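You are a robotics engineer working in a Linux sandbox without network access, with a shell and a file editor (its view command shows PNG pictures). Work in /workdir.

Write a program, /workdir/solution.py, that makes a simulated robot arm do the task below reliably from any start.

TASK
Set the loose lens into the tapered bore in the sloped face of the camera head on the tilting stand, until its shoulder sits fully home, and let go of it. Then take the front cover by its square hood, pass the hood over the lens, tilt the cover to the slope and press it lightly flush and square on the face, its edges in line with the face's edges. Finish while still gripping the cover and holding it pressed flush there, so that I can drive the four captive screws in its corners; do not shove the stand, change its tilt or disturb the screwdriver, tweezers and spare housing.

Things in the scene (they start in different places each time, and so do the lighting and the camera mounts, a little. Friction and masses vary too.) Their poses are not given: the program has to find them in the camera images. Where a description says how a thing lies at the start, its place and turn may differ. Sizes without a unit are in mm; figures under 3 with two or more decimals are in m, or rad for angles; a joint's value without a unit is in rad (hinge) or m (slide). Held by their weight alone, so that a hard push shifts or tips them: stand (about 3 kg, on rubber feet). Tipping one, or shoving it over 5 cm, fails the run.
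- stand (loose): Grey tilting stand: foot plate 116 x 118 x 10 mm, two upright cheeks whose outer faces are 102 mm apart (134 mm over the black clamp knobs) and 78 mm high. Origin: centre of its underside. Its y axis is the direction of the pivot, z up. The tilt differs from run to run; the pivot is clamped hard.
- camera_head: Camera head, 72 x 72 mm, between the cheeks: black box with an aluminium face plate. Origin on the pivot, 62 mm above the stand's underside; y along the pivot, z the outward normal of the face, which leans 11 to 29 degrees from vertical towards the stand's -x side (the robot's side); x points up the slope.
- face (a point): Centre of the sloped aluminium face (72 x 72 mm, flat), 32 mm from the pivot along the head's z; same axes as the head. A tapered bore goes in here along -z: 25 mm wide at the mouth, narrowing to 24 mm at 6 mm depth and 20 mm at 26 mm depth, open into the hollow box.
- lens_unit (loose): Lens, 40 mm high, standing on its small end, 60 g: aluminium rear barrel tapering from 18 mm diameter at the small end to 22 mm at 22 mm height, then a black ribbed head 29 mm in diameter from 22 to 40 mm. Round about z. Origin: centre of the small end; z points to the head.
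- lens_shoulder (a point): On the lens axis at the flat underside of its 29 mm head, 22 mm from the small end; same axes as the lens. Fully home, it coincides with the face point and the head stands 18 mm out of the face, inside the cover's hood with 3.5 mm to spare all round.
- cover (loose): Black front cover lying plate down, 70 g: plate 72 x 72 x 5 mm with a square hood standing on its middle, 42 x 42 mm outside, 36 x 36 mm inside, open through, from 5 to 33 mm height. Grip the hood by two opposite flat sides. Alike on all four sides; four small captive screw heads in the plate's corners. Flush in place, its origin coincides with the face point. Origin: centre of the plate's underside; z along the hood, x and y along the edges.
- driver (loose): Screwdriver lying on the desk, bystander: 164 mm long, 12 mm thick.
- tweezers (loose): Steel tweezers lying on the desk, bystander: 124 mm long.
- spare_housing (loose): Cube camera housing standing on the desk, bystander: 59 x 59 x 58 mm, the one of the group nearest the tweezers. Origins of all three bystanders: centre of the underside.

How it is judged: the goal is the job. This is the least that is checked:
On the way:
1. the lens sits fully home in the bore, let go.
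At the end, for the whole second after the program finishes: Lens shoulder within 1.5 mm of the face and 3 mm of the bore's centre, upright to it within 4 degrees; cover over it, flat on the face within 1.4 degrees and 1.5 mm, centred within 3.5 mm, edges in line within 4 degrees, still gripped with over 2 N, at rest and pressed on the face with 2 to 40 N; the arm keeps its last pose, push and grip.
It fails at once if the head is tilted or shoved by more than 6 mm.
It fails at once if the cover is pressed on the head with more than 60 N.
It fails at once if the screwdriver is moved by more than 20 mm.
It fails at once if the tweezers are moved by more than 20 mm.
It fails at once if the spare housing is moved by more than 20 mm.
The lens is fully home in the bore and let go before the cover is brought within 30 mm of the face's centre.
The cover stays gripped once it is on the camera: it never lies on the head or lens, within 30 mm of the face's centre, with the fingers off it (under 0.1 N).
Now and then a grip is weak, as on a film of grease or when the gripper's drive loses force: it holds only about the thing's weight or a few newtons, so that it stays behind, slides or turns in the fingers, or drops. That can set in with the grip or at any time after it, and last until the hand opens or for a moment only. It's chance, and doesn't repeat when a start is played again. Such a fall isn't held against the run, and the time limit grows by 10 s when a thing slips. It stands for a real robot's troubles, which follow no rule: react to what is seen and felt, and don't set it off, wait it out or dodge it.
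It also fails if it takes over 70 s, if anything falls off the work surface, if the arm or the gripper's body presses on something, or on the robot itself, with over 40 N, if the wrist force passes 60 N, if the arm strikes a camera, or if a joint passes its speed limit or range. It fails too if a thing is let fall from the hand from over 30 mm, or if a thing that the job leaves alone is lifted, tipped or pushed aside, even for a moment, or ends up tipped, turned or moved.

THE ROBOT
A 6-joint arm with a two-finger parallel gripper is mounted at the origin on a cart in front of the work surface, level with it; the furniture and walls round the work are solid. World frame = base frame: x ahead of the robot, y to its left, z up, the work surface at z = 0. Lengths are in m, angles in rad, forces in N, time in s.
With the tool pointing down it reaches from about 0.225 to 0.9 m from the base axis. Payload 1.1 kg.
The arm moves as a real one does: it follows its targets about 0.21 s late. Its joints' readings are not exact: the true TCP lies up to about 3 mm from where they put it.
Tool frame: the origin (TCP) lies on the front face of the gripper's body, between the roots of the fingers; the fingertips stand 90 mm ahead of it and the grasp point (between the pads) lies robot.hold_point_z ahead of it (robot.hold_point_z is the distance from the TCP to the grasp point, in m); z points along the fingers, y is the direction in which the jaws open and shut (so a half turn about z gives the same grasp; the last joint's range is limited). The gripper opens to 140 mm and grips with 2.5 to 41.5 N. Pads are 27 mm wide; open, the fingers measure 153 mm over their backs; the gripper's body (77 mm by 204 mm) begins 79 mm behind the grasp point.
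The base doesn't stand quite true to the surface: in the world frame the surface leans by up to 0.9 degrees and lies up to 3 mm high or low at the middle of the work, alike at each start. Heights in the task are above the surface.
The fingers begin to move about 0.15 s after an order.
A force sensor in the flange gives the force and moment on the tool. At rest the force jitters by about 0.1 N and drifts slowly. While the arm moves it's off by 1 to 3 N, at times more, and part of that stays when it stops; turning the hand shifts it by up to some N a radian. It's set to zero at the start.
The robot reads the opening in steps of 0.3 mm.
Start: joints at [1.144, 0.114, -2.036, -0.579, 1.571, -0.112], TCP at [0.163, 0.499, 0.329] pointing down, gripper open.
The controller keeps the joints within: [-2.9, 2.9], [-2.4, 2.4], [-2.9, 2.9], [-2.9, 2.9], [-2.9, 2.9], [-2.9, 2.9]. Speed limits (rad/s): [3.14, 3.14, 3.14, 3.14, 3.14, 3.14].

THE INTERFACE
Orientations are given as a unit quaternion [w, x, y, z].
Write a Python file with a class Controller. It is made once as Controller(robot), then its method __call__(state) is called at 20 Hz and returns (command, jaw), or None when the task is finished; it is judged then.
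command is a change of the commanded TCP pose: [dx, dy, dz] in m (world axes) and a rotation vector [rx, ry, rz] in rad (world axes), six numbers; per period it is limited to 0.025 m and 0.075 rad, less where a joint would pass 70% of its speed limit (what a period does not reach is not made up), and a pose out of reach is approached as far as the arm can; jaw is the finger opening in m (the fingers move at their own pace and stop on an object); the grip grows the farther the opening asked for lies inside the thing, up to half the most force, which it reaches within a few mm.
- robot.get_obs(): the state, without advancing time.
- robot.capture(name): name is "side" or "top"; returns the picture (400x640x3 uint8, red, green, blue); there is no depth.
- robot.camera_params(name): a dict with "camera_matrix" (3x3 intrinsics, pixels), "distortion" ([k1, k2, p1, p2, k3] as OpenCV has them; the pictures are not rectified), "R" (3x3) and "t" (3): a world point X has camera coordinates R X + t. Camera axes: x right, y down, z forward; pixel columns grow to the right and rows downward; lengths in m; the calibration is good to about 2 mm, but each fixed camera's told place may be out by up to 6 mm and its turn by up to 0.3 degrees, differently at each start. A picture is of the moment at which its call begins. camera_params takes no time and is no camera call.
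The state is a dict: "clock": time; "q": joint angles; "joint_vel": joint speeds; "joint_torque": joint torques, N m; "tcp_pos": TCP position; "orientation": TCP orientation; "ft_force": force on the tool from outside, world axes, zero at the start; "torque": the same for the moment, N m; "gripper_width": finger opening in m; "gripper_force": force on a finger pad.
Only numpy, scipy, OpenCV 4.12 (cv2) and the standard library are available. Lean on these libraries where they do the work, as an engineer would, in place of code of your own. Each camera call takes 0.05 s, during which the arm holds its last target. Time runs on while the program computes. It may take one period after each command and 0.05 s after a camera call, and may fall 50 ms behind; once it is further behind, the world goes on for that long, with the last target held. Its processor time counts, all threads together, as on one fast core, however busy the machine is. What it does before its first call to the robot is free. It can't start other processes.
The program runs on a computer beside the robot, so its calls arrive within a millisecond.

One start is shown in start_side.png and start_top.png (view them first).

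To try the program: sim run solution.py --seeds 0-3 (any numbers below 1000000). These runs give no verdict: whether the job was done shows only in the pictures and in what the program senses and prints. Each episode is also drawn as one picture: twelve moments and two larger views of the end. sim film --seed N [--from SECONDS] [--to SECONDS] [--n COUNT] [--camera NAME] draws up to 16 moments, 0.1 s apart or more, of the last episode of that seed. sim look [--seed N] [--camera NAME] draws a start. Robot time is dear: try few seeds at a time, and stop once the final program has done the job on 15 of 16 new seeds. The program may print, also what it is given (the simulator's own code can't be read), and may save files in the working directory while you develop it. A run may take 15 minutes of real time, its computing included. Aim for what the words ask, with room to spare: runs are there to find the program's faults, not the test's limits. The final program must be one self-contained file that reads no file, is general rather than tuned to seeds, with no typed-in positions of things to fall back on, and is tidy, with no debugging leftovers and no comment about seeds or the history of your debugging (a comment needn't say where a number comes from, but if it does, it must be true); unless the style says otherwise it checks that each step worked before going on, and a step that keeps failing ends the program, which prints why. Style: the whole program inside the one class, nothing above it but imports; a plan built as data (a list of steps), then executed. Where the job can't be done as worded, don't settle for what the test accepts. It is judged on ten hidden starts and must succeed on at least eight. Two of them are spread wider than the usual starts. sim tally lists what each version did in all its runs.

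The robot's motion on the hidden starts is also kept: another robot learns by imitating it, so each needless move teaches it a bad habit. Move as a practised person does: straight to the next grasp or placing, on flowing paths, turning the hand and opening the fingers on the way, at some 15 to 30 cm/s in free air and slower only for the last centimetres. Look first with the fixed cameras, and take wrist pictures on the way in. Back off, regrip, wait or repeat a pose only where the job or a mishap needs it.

View /workdir/start_side.png

View /workdir/start_top.png

```bash
cd /workdir; ls -la; sim --help; sim run --help; sim look --help; sim film --help; nproc; python3 -c "import numpy, scipy, cv2; print(numpy.__version__, scipy.__version__, cv2.__version__)"; python3 -c "import matplotlib"
```

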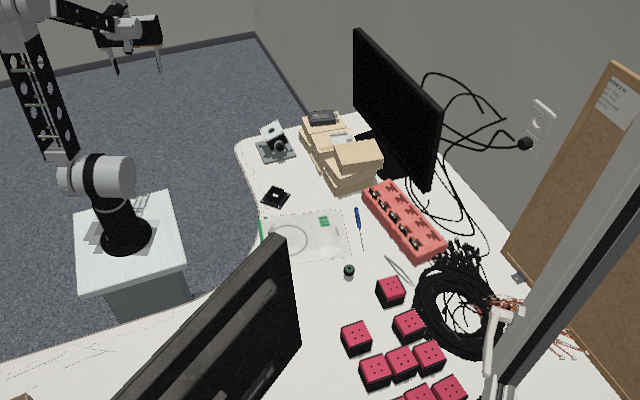

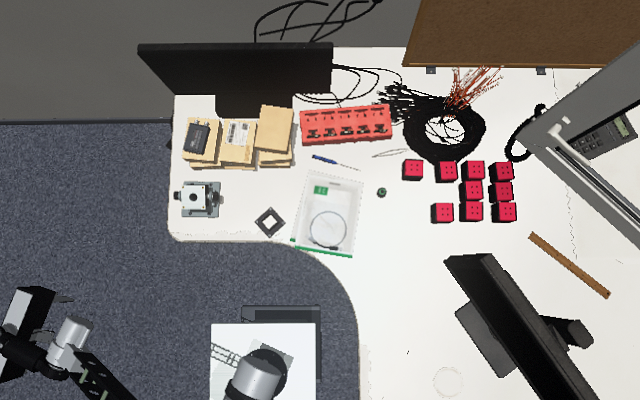

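```text
total 832
drwxr-xr-x  3 agent agent   4096 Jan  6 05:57 .
drwxr-xr-x 23 root  root    4096 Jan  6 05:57 ..
drwxr-xr-x  2 agent agent   4096 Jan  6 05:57 pics
-rw-r--r--  1 agent agent 435140 Jan  1  1970 start_side.png
-rw-r--r--  1 agent agent 400916 Jan  1  1970 start_top.png
usage: sim [-h] {run,look,film,tally} ...

positional arguments:
  {run,look,film,tally}

options:
  -h, --help            show this help message and exit
usage: sim run [-h] [--seeds SEEDS] [--film] program

positional arguments:
  program

options:
  -h, --help     show this help message and exit
  --seeds SEEDS
  --film
usage: sim look [-h] [--seed SEED] [--camera CAMERA]

options:
  -h, --help       show this help message and exit
  --seed SEED
  --camera CAMERA
usage: sim film [-h] [--seed SEED] [--from START] [--to STOP] [--n N]
                [--camera CAMERA]

options:
  -h, --help       show this help message and exit
  --seed SEED
  --from START
  --to STOP
  --n N
  --camera CAMERA
4
2.3.5 1.16.1 4.12.0
Traceback (most recent call last):
  File "<string>", line 1, in <module>
    import matplotlib
ModuleNotFoundError: No module named 'matplotlib'
```

```bash
cd /workdir; ls -la . pics; sim tally; sim look --seed 1; sim look --seed 2 --camera top; ls pics
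mkdir -p data; cat > grab.py <<'E'
import numpy as np, pickle, time, os
class Controller:
    def __init__(s, robot):
        s.r=robot
    def __call__(s, st):
        r=s.r
        d={n:(r.capture(n), r.camera_params(n)) for n in ('top','side')}
        d['top2']=r.capture('top'); d['st']=st
        print(st, r.hold_point_z, [a for a in dir(r) if a[0]!='_'], d['top'][1], d['side'][1])
        pickle.dump(d,open('data/g_%d.pkl'%time.time_ns(),'wb'))
        return None
E
sim run grab.py --seeds 0; ls data pics
```

```text
.:
total 832
drwxr-xr-x  3 agent agent   4096 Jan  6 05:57 .
drwxr-xr-x 23 root  root    4096 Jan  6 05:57 ..
drwxr-xr-x  2 agent agent   4096 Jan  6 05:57 pics
-rw-r--r--  1 agent agent 435140 Jan  1  1970 start_side.png
-rw-r--r--  1 agent agent 400916 Jan  1  1970 start_top.png

pics:
total 8
drwxr-xr-x 2 agent agent 4096 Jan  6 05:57 .
drwxr-xr-x 3 agent agent 4096 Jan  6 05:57 ..
no runs yet
picture: /workdir/pics/look_1.png
picture: /workdir/pics/look_2.png
look_1.png
look_2.png
seed 0: ran (1.45 s)
  peaks (forces smoothed over 0.04 s; joint_speed as a share of its limit): {'wrist_N': 0.02, 'joint_speed': 0.0}
  printed:
    {'clock': 0.0, 'q': array([ 1.14399694,  0.11448383, -2.0369702 , -0.57776215,  1.57080396,
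           -0.11200674]), 'joint_vel': array([ 6.48132609e-04, -1.25985793e-04, -1.70177933e-03,  3.90432683e-04,
           -1.00276708e-03,  1.37067054e-05]), 'joint_torque': array([ 2.42283022e-02, -1.29288266e+01,  1.01689697e+01, -2.15452013e+00,
           -8.82583074e-03,  7.60127322e-03]), 'tcp_pos': array([0.1623325 , 0.49872425, 0.32767382]), 'orientation': array([ 7.11012795e-04,  8.09202257e-01,  5.87528392e-01, -1.26116074e-03]), 'ft_force': array([0., 0., 0.]), 'torque': array([-6.50960696e-05, -9.15922496e-04,  5.54051043e-04]), 'gripper_force': 0.0, 'gripper_width': 0.13950300000000002} 0.0788 ['IKError', 'camera_params', 'capture', 'get_obs', 'hold_point_z'] {'camera_matrix': array([[444.59442431,   0.        , 320.1380177 ],
           [  0.        , 444.59442431, 199.97626218],
           [  0.        ,   0.        ,   1.        ]]), 'distortion': array([-0.04162857,  0.        ,  0.        ,  0.        ,  0.        ]), 'R': array([[ 0.00260024, -0.99997744, -0.0061935 ],
           [-0.98396998, -0.00145411, -0.17832824],
           [ 0.17831521,  0.00655792, -0.98395156]]), 't': array([-0.14894665,  0.5432653 ,  1.30193676])} {'camera_matrix': array([[464.12834726,   0.        , 311.53579881],
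           [  0.        , 464.12834726, 200.16070796],
           [  0.        ,   0.        ,   1.        ]]), 'distortion': array([-0.05412153,  0.        ,  0.        ,  0.        ,  0.        ]), 'R': array([[ 0.9231996 , -0.38385831, -0.01884897],
           [-0.28689595, -0.65570655, -0.69838359],
           [ 0.25572095,  0.65015514, -0.71547543]]), 't': array([-0.54319601,  0.09221358,  1.34940958])}
1 run
data:
g_1799215509387423238.pkl

pics:
look_1.png
look_2.png
```

View /workdir/pics/look_1.png

View /workdir/pics/look_2.png

```bash
cd /workdir; sed -i '/print(st/d' grab.py; sim run grab.py --seeds 1-11 | tail -3; ls data pics; python3 -c "
import cv2
print(cv2.imread('pics/look_1.png').shape,cv2.imread('pics/look_2.png').shape)"
```

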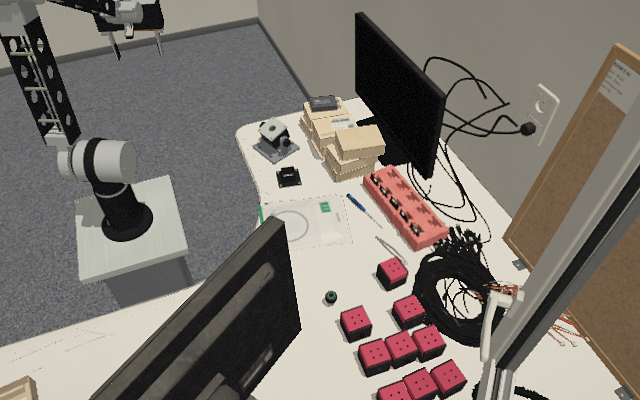

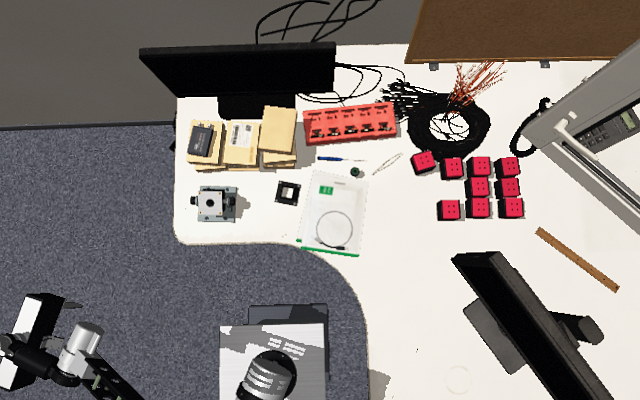

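```text
seed 11: ran (1.45 s)
  peaks (forces smoothed over 0.04 s; joint_speed as a share of its limit): {'wrist_N': 0.02, 'joint_speed': 0.0}
11 run
data:
g_1799215509387423238.pkl
g_1799216234622448693.pkl
g_1799216236222894813.pkl
g_1799216236578329862.pkl
g_1799216238430573521.pkl
g_1799216245577355676.pkl
g_1799216247293742356.pkl
g_1799216248811111067.pkl
g_1799216250433587526.pkl
g_1799216254849193268.pkl
g_1799216255430294591.pkl
g_1799216256520811026.pkl

pics:
look_1.png
look_2.png
(400, 640, 3) (400, 640, 3)
```

```bash
cd /workdir; cat > zoom.py <<'E'
import pickle,glob,cv2,numpy as np
D=[pickle.load(open(f,'rb')) for f in sorted(glob.glob('data/g_*.pkl'))]
def proj(c,X):
    return cv2.projectPoints(np.array(X,float).reshape(-1,3),cv2.Rodrigues(c['R'])[0],c['t'],c['camera_matrix'],c['distortion'])[0].reshape(-1,2)
if __name__=='__main__':
  for n in ('top','side'):
    T=[]
    for d in D:
        im,c=d[n]
        u,v=proj(c,[.52,0,0])[0].astype(int) if 0 else (0,0)
        cr=im[130:270,150:450] if n=='top' else im[90:320,220:420]
        T.append(cv2.resize(cr,None,fx=2,fy=2,interpolation=cv2.INTER_CUBIC))
        print(n,-c['R'].T@c['t'],c['camera_matrix'][0,0])
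    k=3 if n=='top' else 4
    cv2.imwrite(f'pics/z_{n}.png',np.vstack([np.hstack(T[i:i+k]) for i in range(0,12,k)]))
  print(np.std(D[0]['top'][0].astype(float)-D[0]['top2']))
E
sed -i "s/T.append(cv2.resize(cr,/T.append(cv2.resize(cr[...,::-1],/" zoom.py; python3 zoom.py
```

View /workdir/pics/z_top.png

View /workdir/pics/z_side.png

```text
top [ 0.30278891 -0.15669132  1.37699975] 444.5944243146759
top [ 0.28878532 -0.17511272  1.40119968] 444.5944243146759
top [ 0.30257479 -0.16734346  1.37242494] 444.5944243146759
top [ 0.30404643 -0.17549581  1.39614564] 444.5944243146759
top [ 0.30477212 -0.1691078   1.36901225] 444.5944243146759
top [ 0.27912738 -0.16917781  1.39896637] 444.5944243146759
top [ 0.28690568 -0.18790849  1.39972209] 444.5944243146759
top [ 0.30390166 -0.15839034  1.36922482] 444.5944243146759
top [ 0.27801633 -0.16265559  1.39087521] 444.5944243146759
top [ 0.29173118 -0.17293288  1.40272084] 444.5944243146759
top [ 0.27673467 -0.1739442   1.39616682] 444.5944243146759
top [ 0.28010647 -0.17041218  1.37028183] 444.5944243146759
side [ 0.18286175 -1.02537084  1.01963116] 464.12834725664806
side [ 0.20548411 -1.02558736  1.03796785] 464.12834725664806
side [ 0.20039454 -1.02057656  1.04291266] 464.12834725664806
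side [ 0.18244383 -1.02801575  1.03459453] 464.12834725664806
side [ 0.18941048 -1.01931088  1.04346212] 464.12834725664806
side [ 0.21138051 -1.03065041  1.02873022] 464.12834725664806
side [ 0.18565806 -1.03063681  1.04381287] 464.12834725664806
side [ 0.18467385 -1.0443372   1.0137311 ] 464.12834725664806
side [ 0.21132427 -1.01741491  1.0367572 ] 464.12834725664806
side [ 0.19747071 -1.00511951  1.01968257] 464.12834725664806
side [ 0.20162233 -1.045164    1.02642467] 464.12834725664806
side [ 0.18811551 -1.02810405  1.02466552] 464.12834725664806
1.4337236065301453
```

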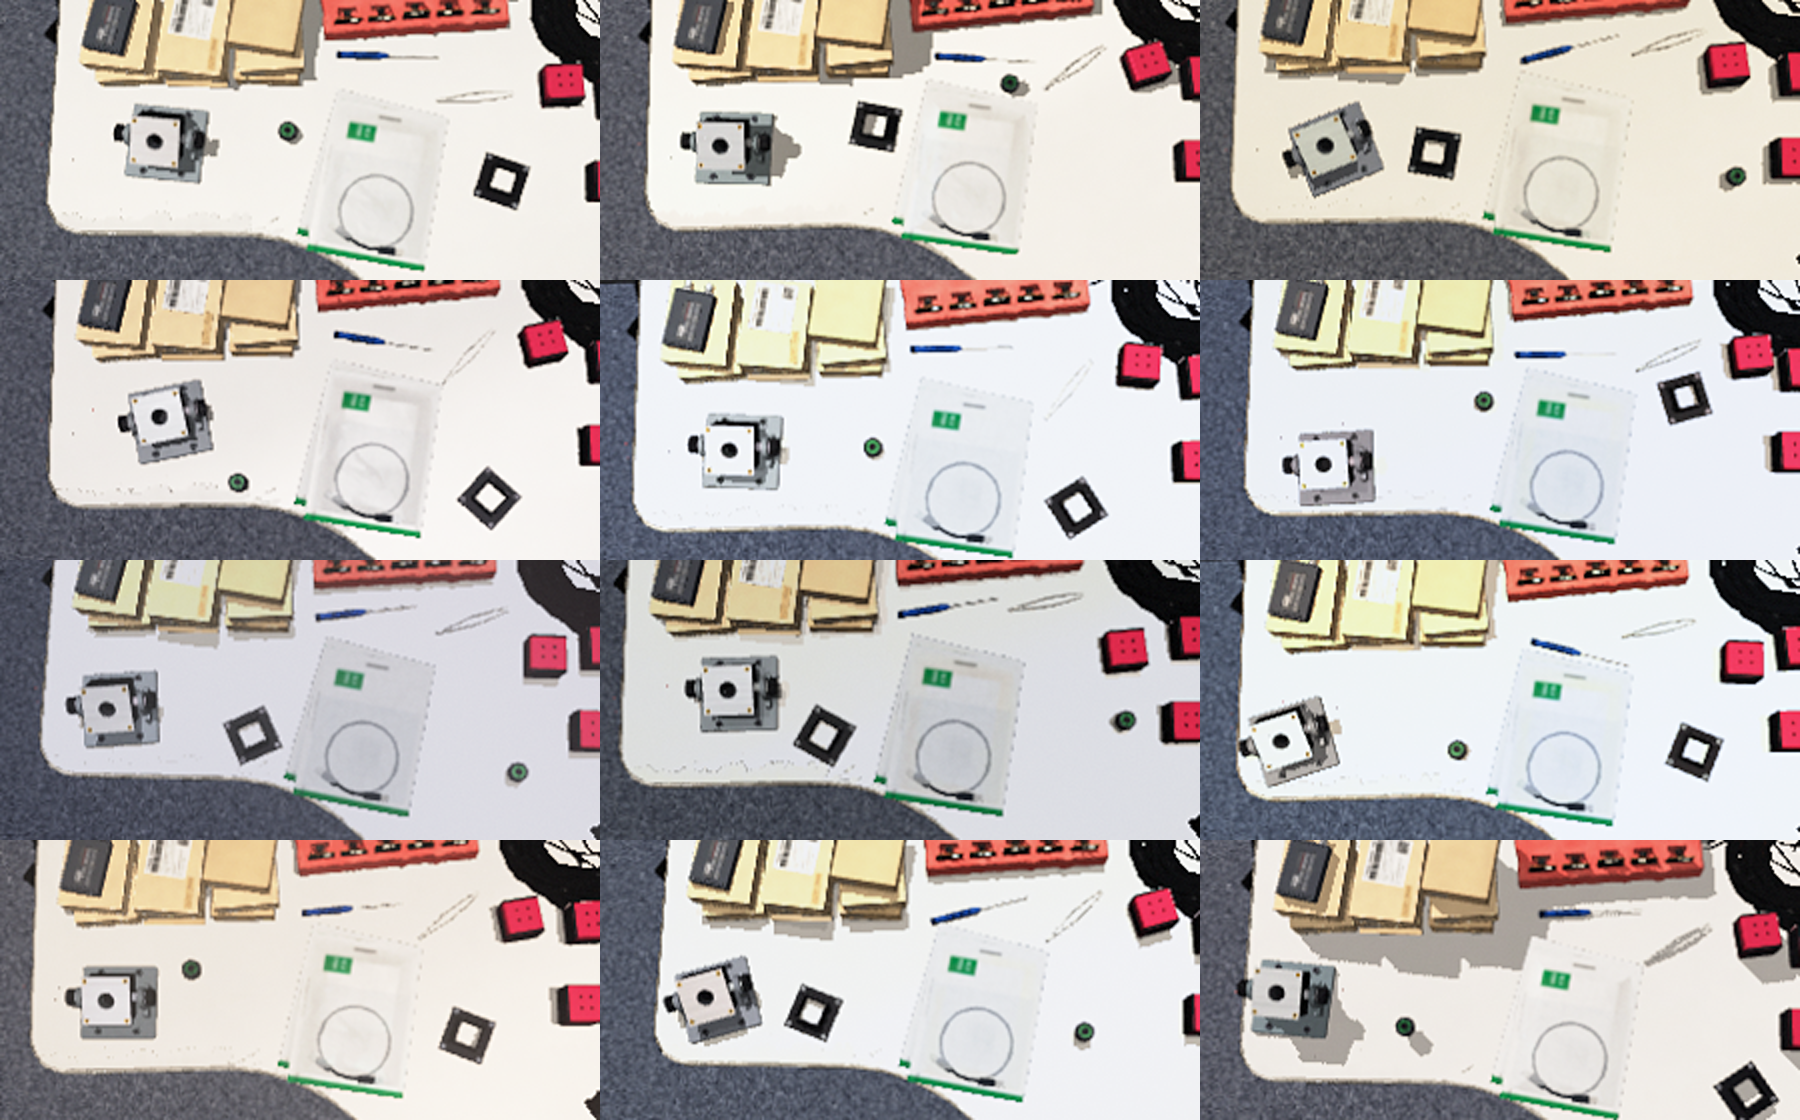

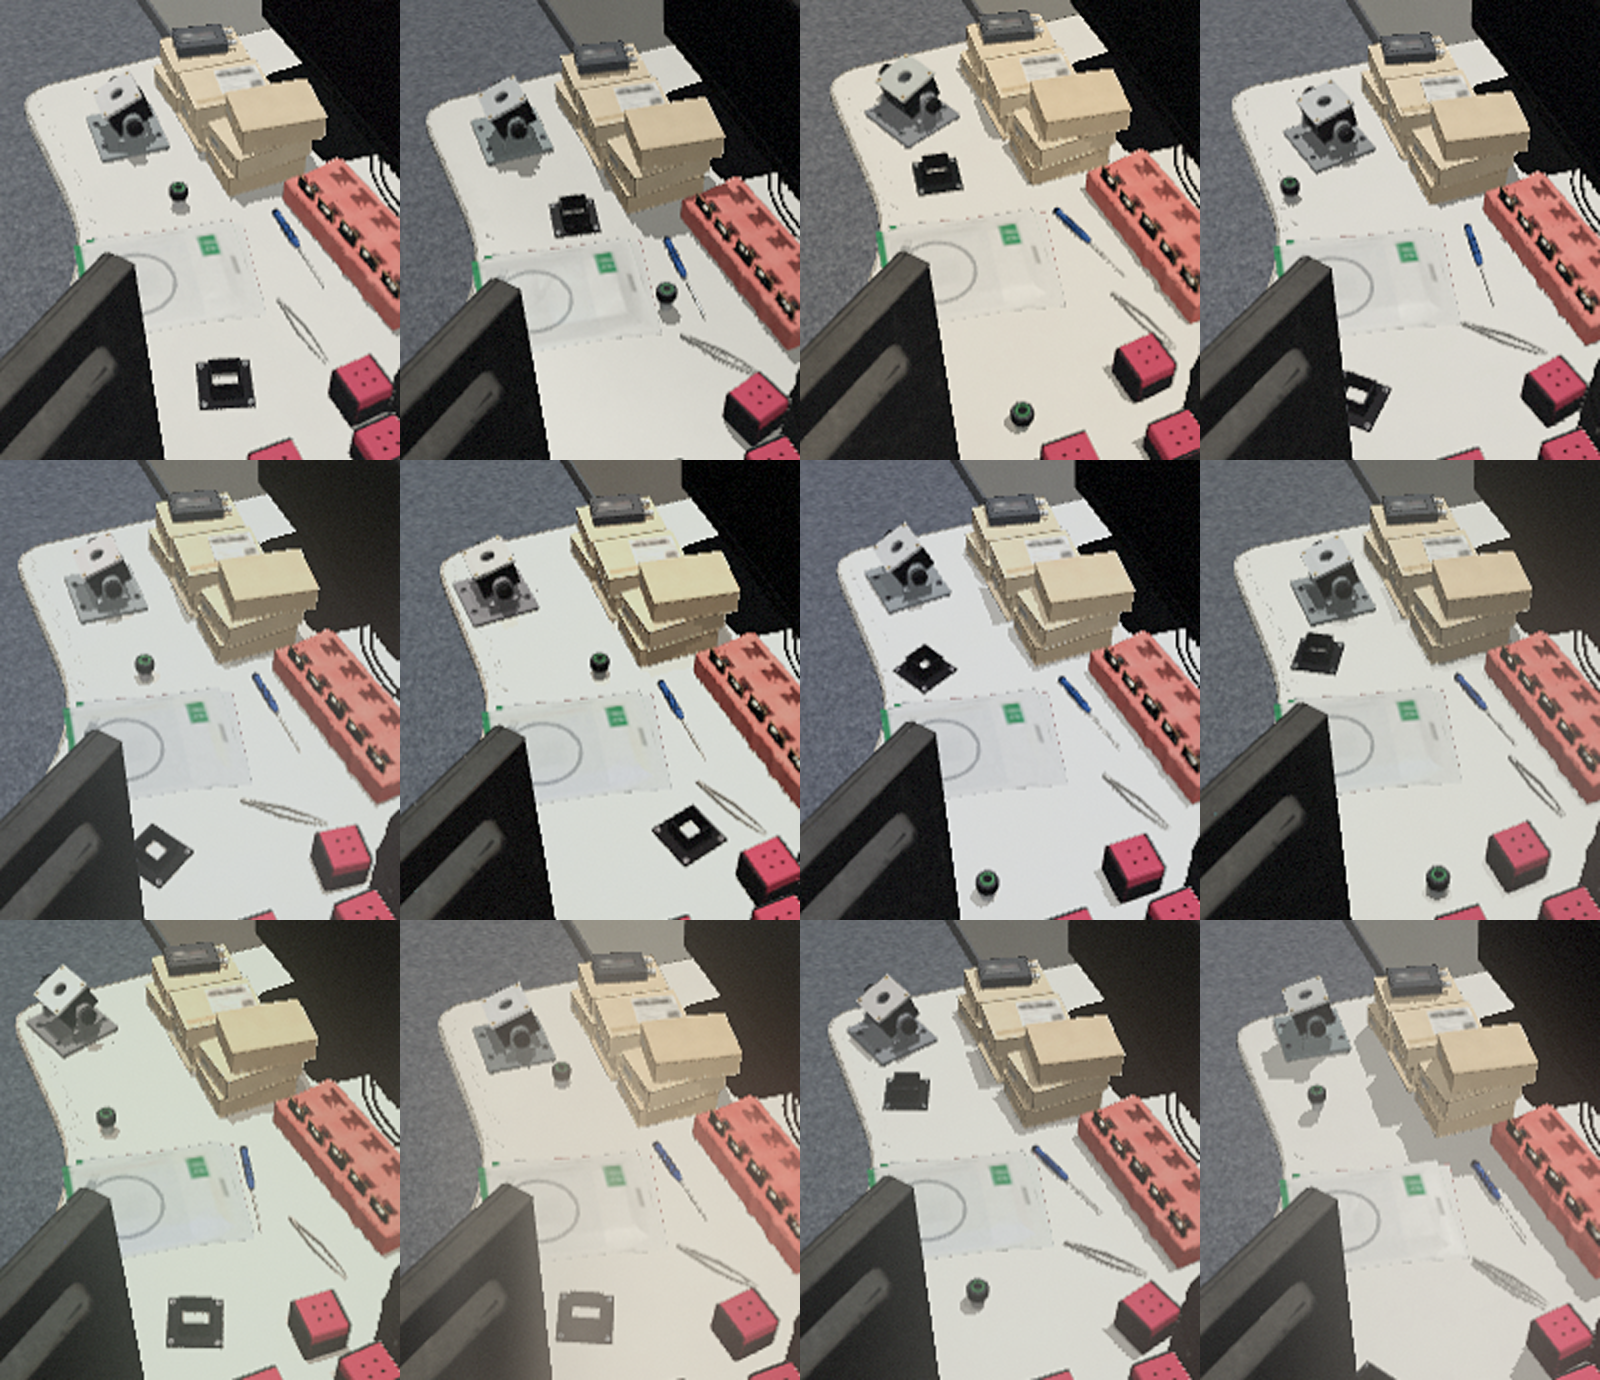

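```bash
cd /workdir; cat > z2.py <<'E'
from zoom import *
P={0:((155,142),(120,110),(288,130),(178,192),(502,180),(225,383)),2:((125,146),(110,95),(535,176),(222,413),(233,152),(138,175)),8:((82,181),(65,85),(257,189),(106,197),(495,191),(195,400)),11:((80,153),(108,95),(205,186),(116,175),(545,252),(170,455))}
rows=[]
for i,p in P.items():
    r=[]
    for k,(u,v) in enumerate(p):
        n=('top','side')[k%2]; o=(150,130) if n=='top' else (220,90)
        u=o[0]+u//2; v=o[1]+v//2; w=(30,30,10,10,20,20)[k]
        r.append(cv2.resize(D[i][n][0][v-28:v+28,u-w:u+w,::-1],None,fx=7,fy=7,interpolation=cv2.INTER_NEAREST))
    rows.append(np.hstack(r))
cv2.imwrite('pics/z2.png',np.vstack(rows))
E
python3 z2.py
```

View /workdir/pics/z2.png

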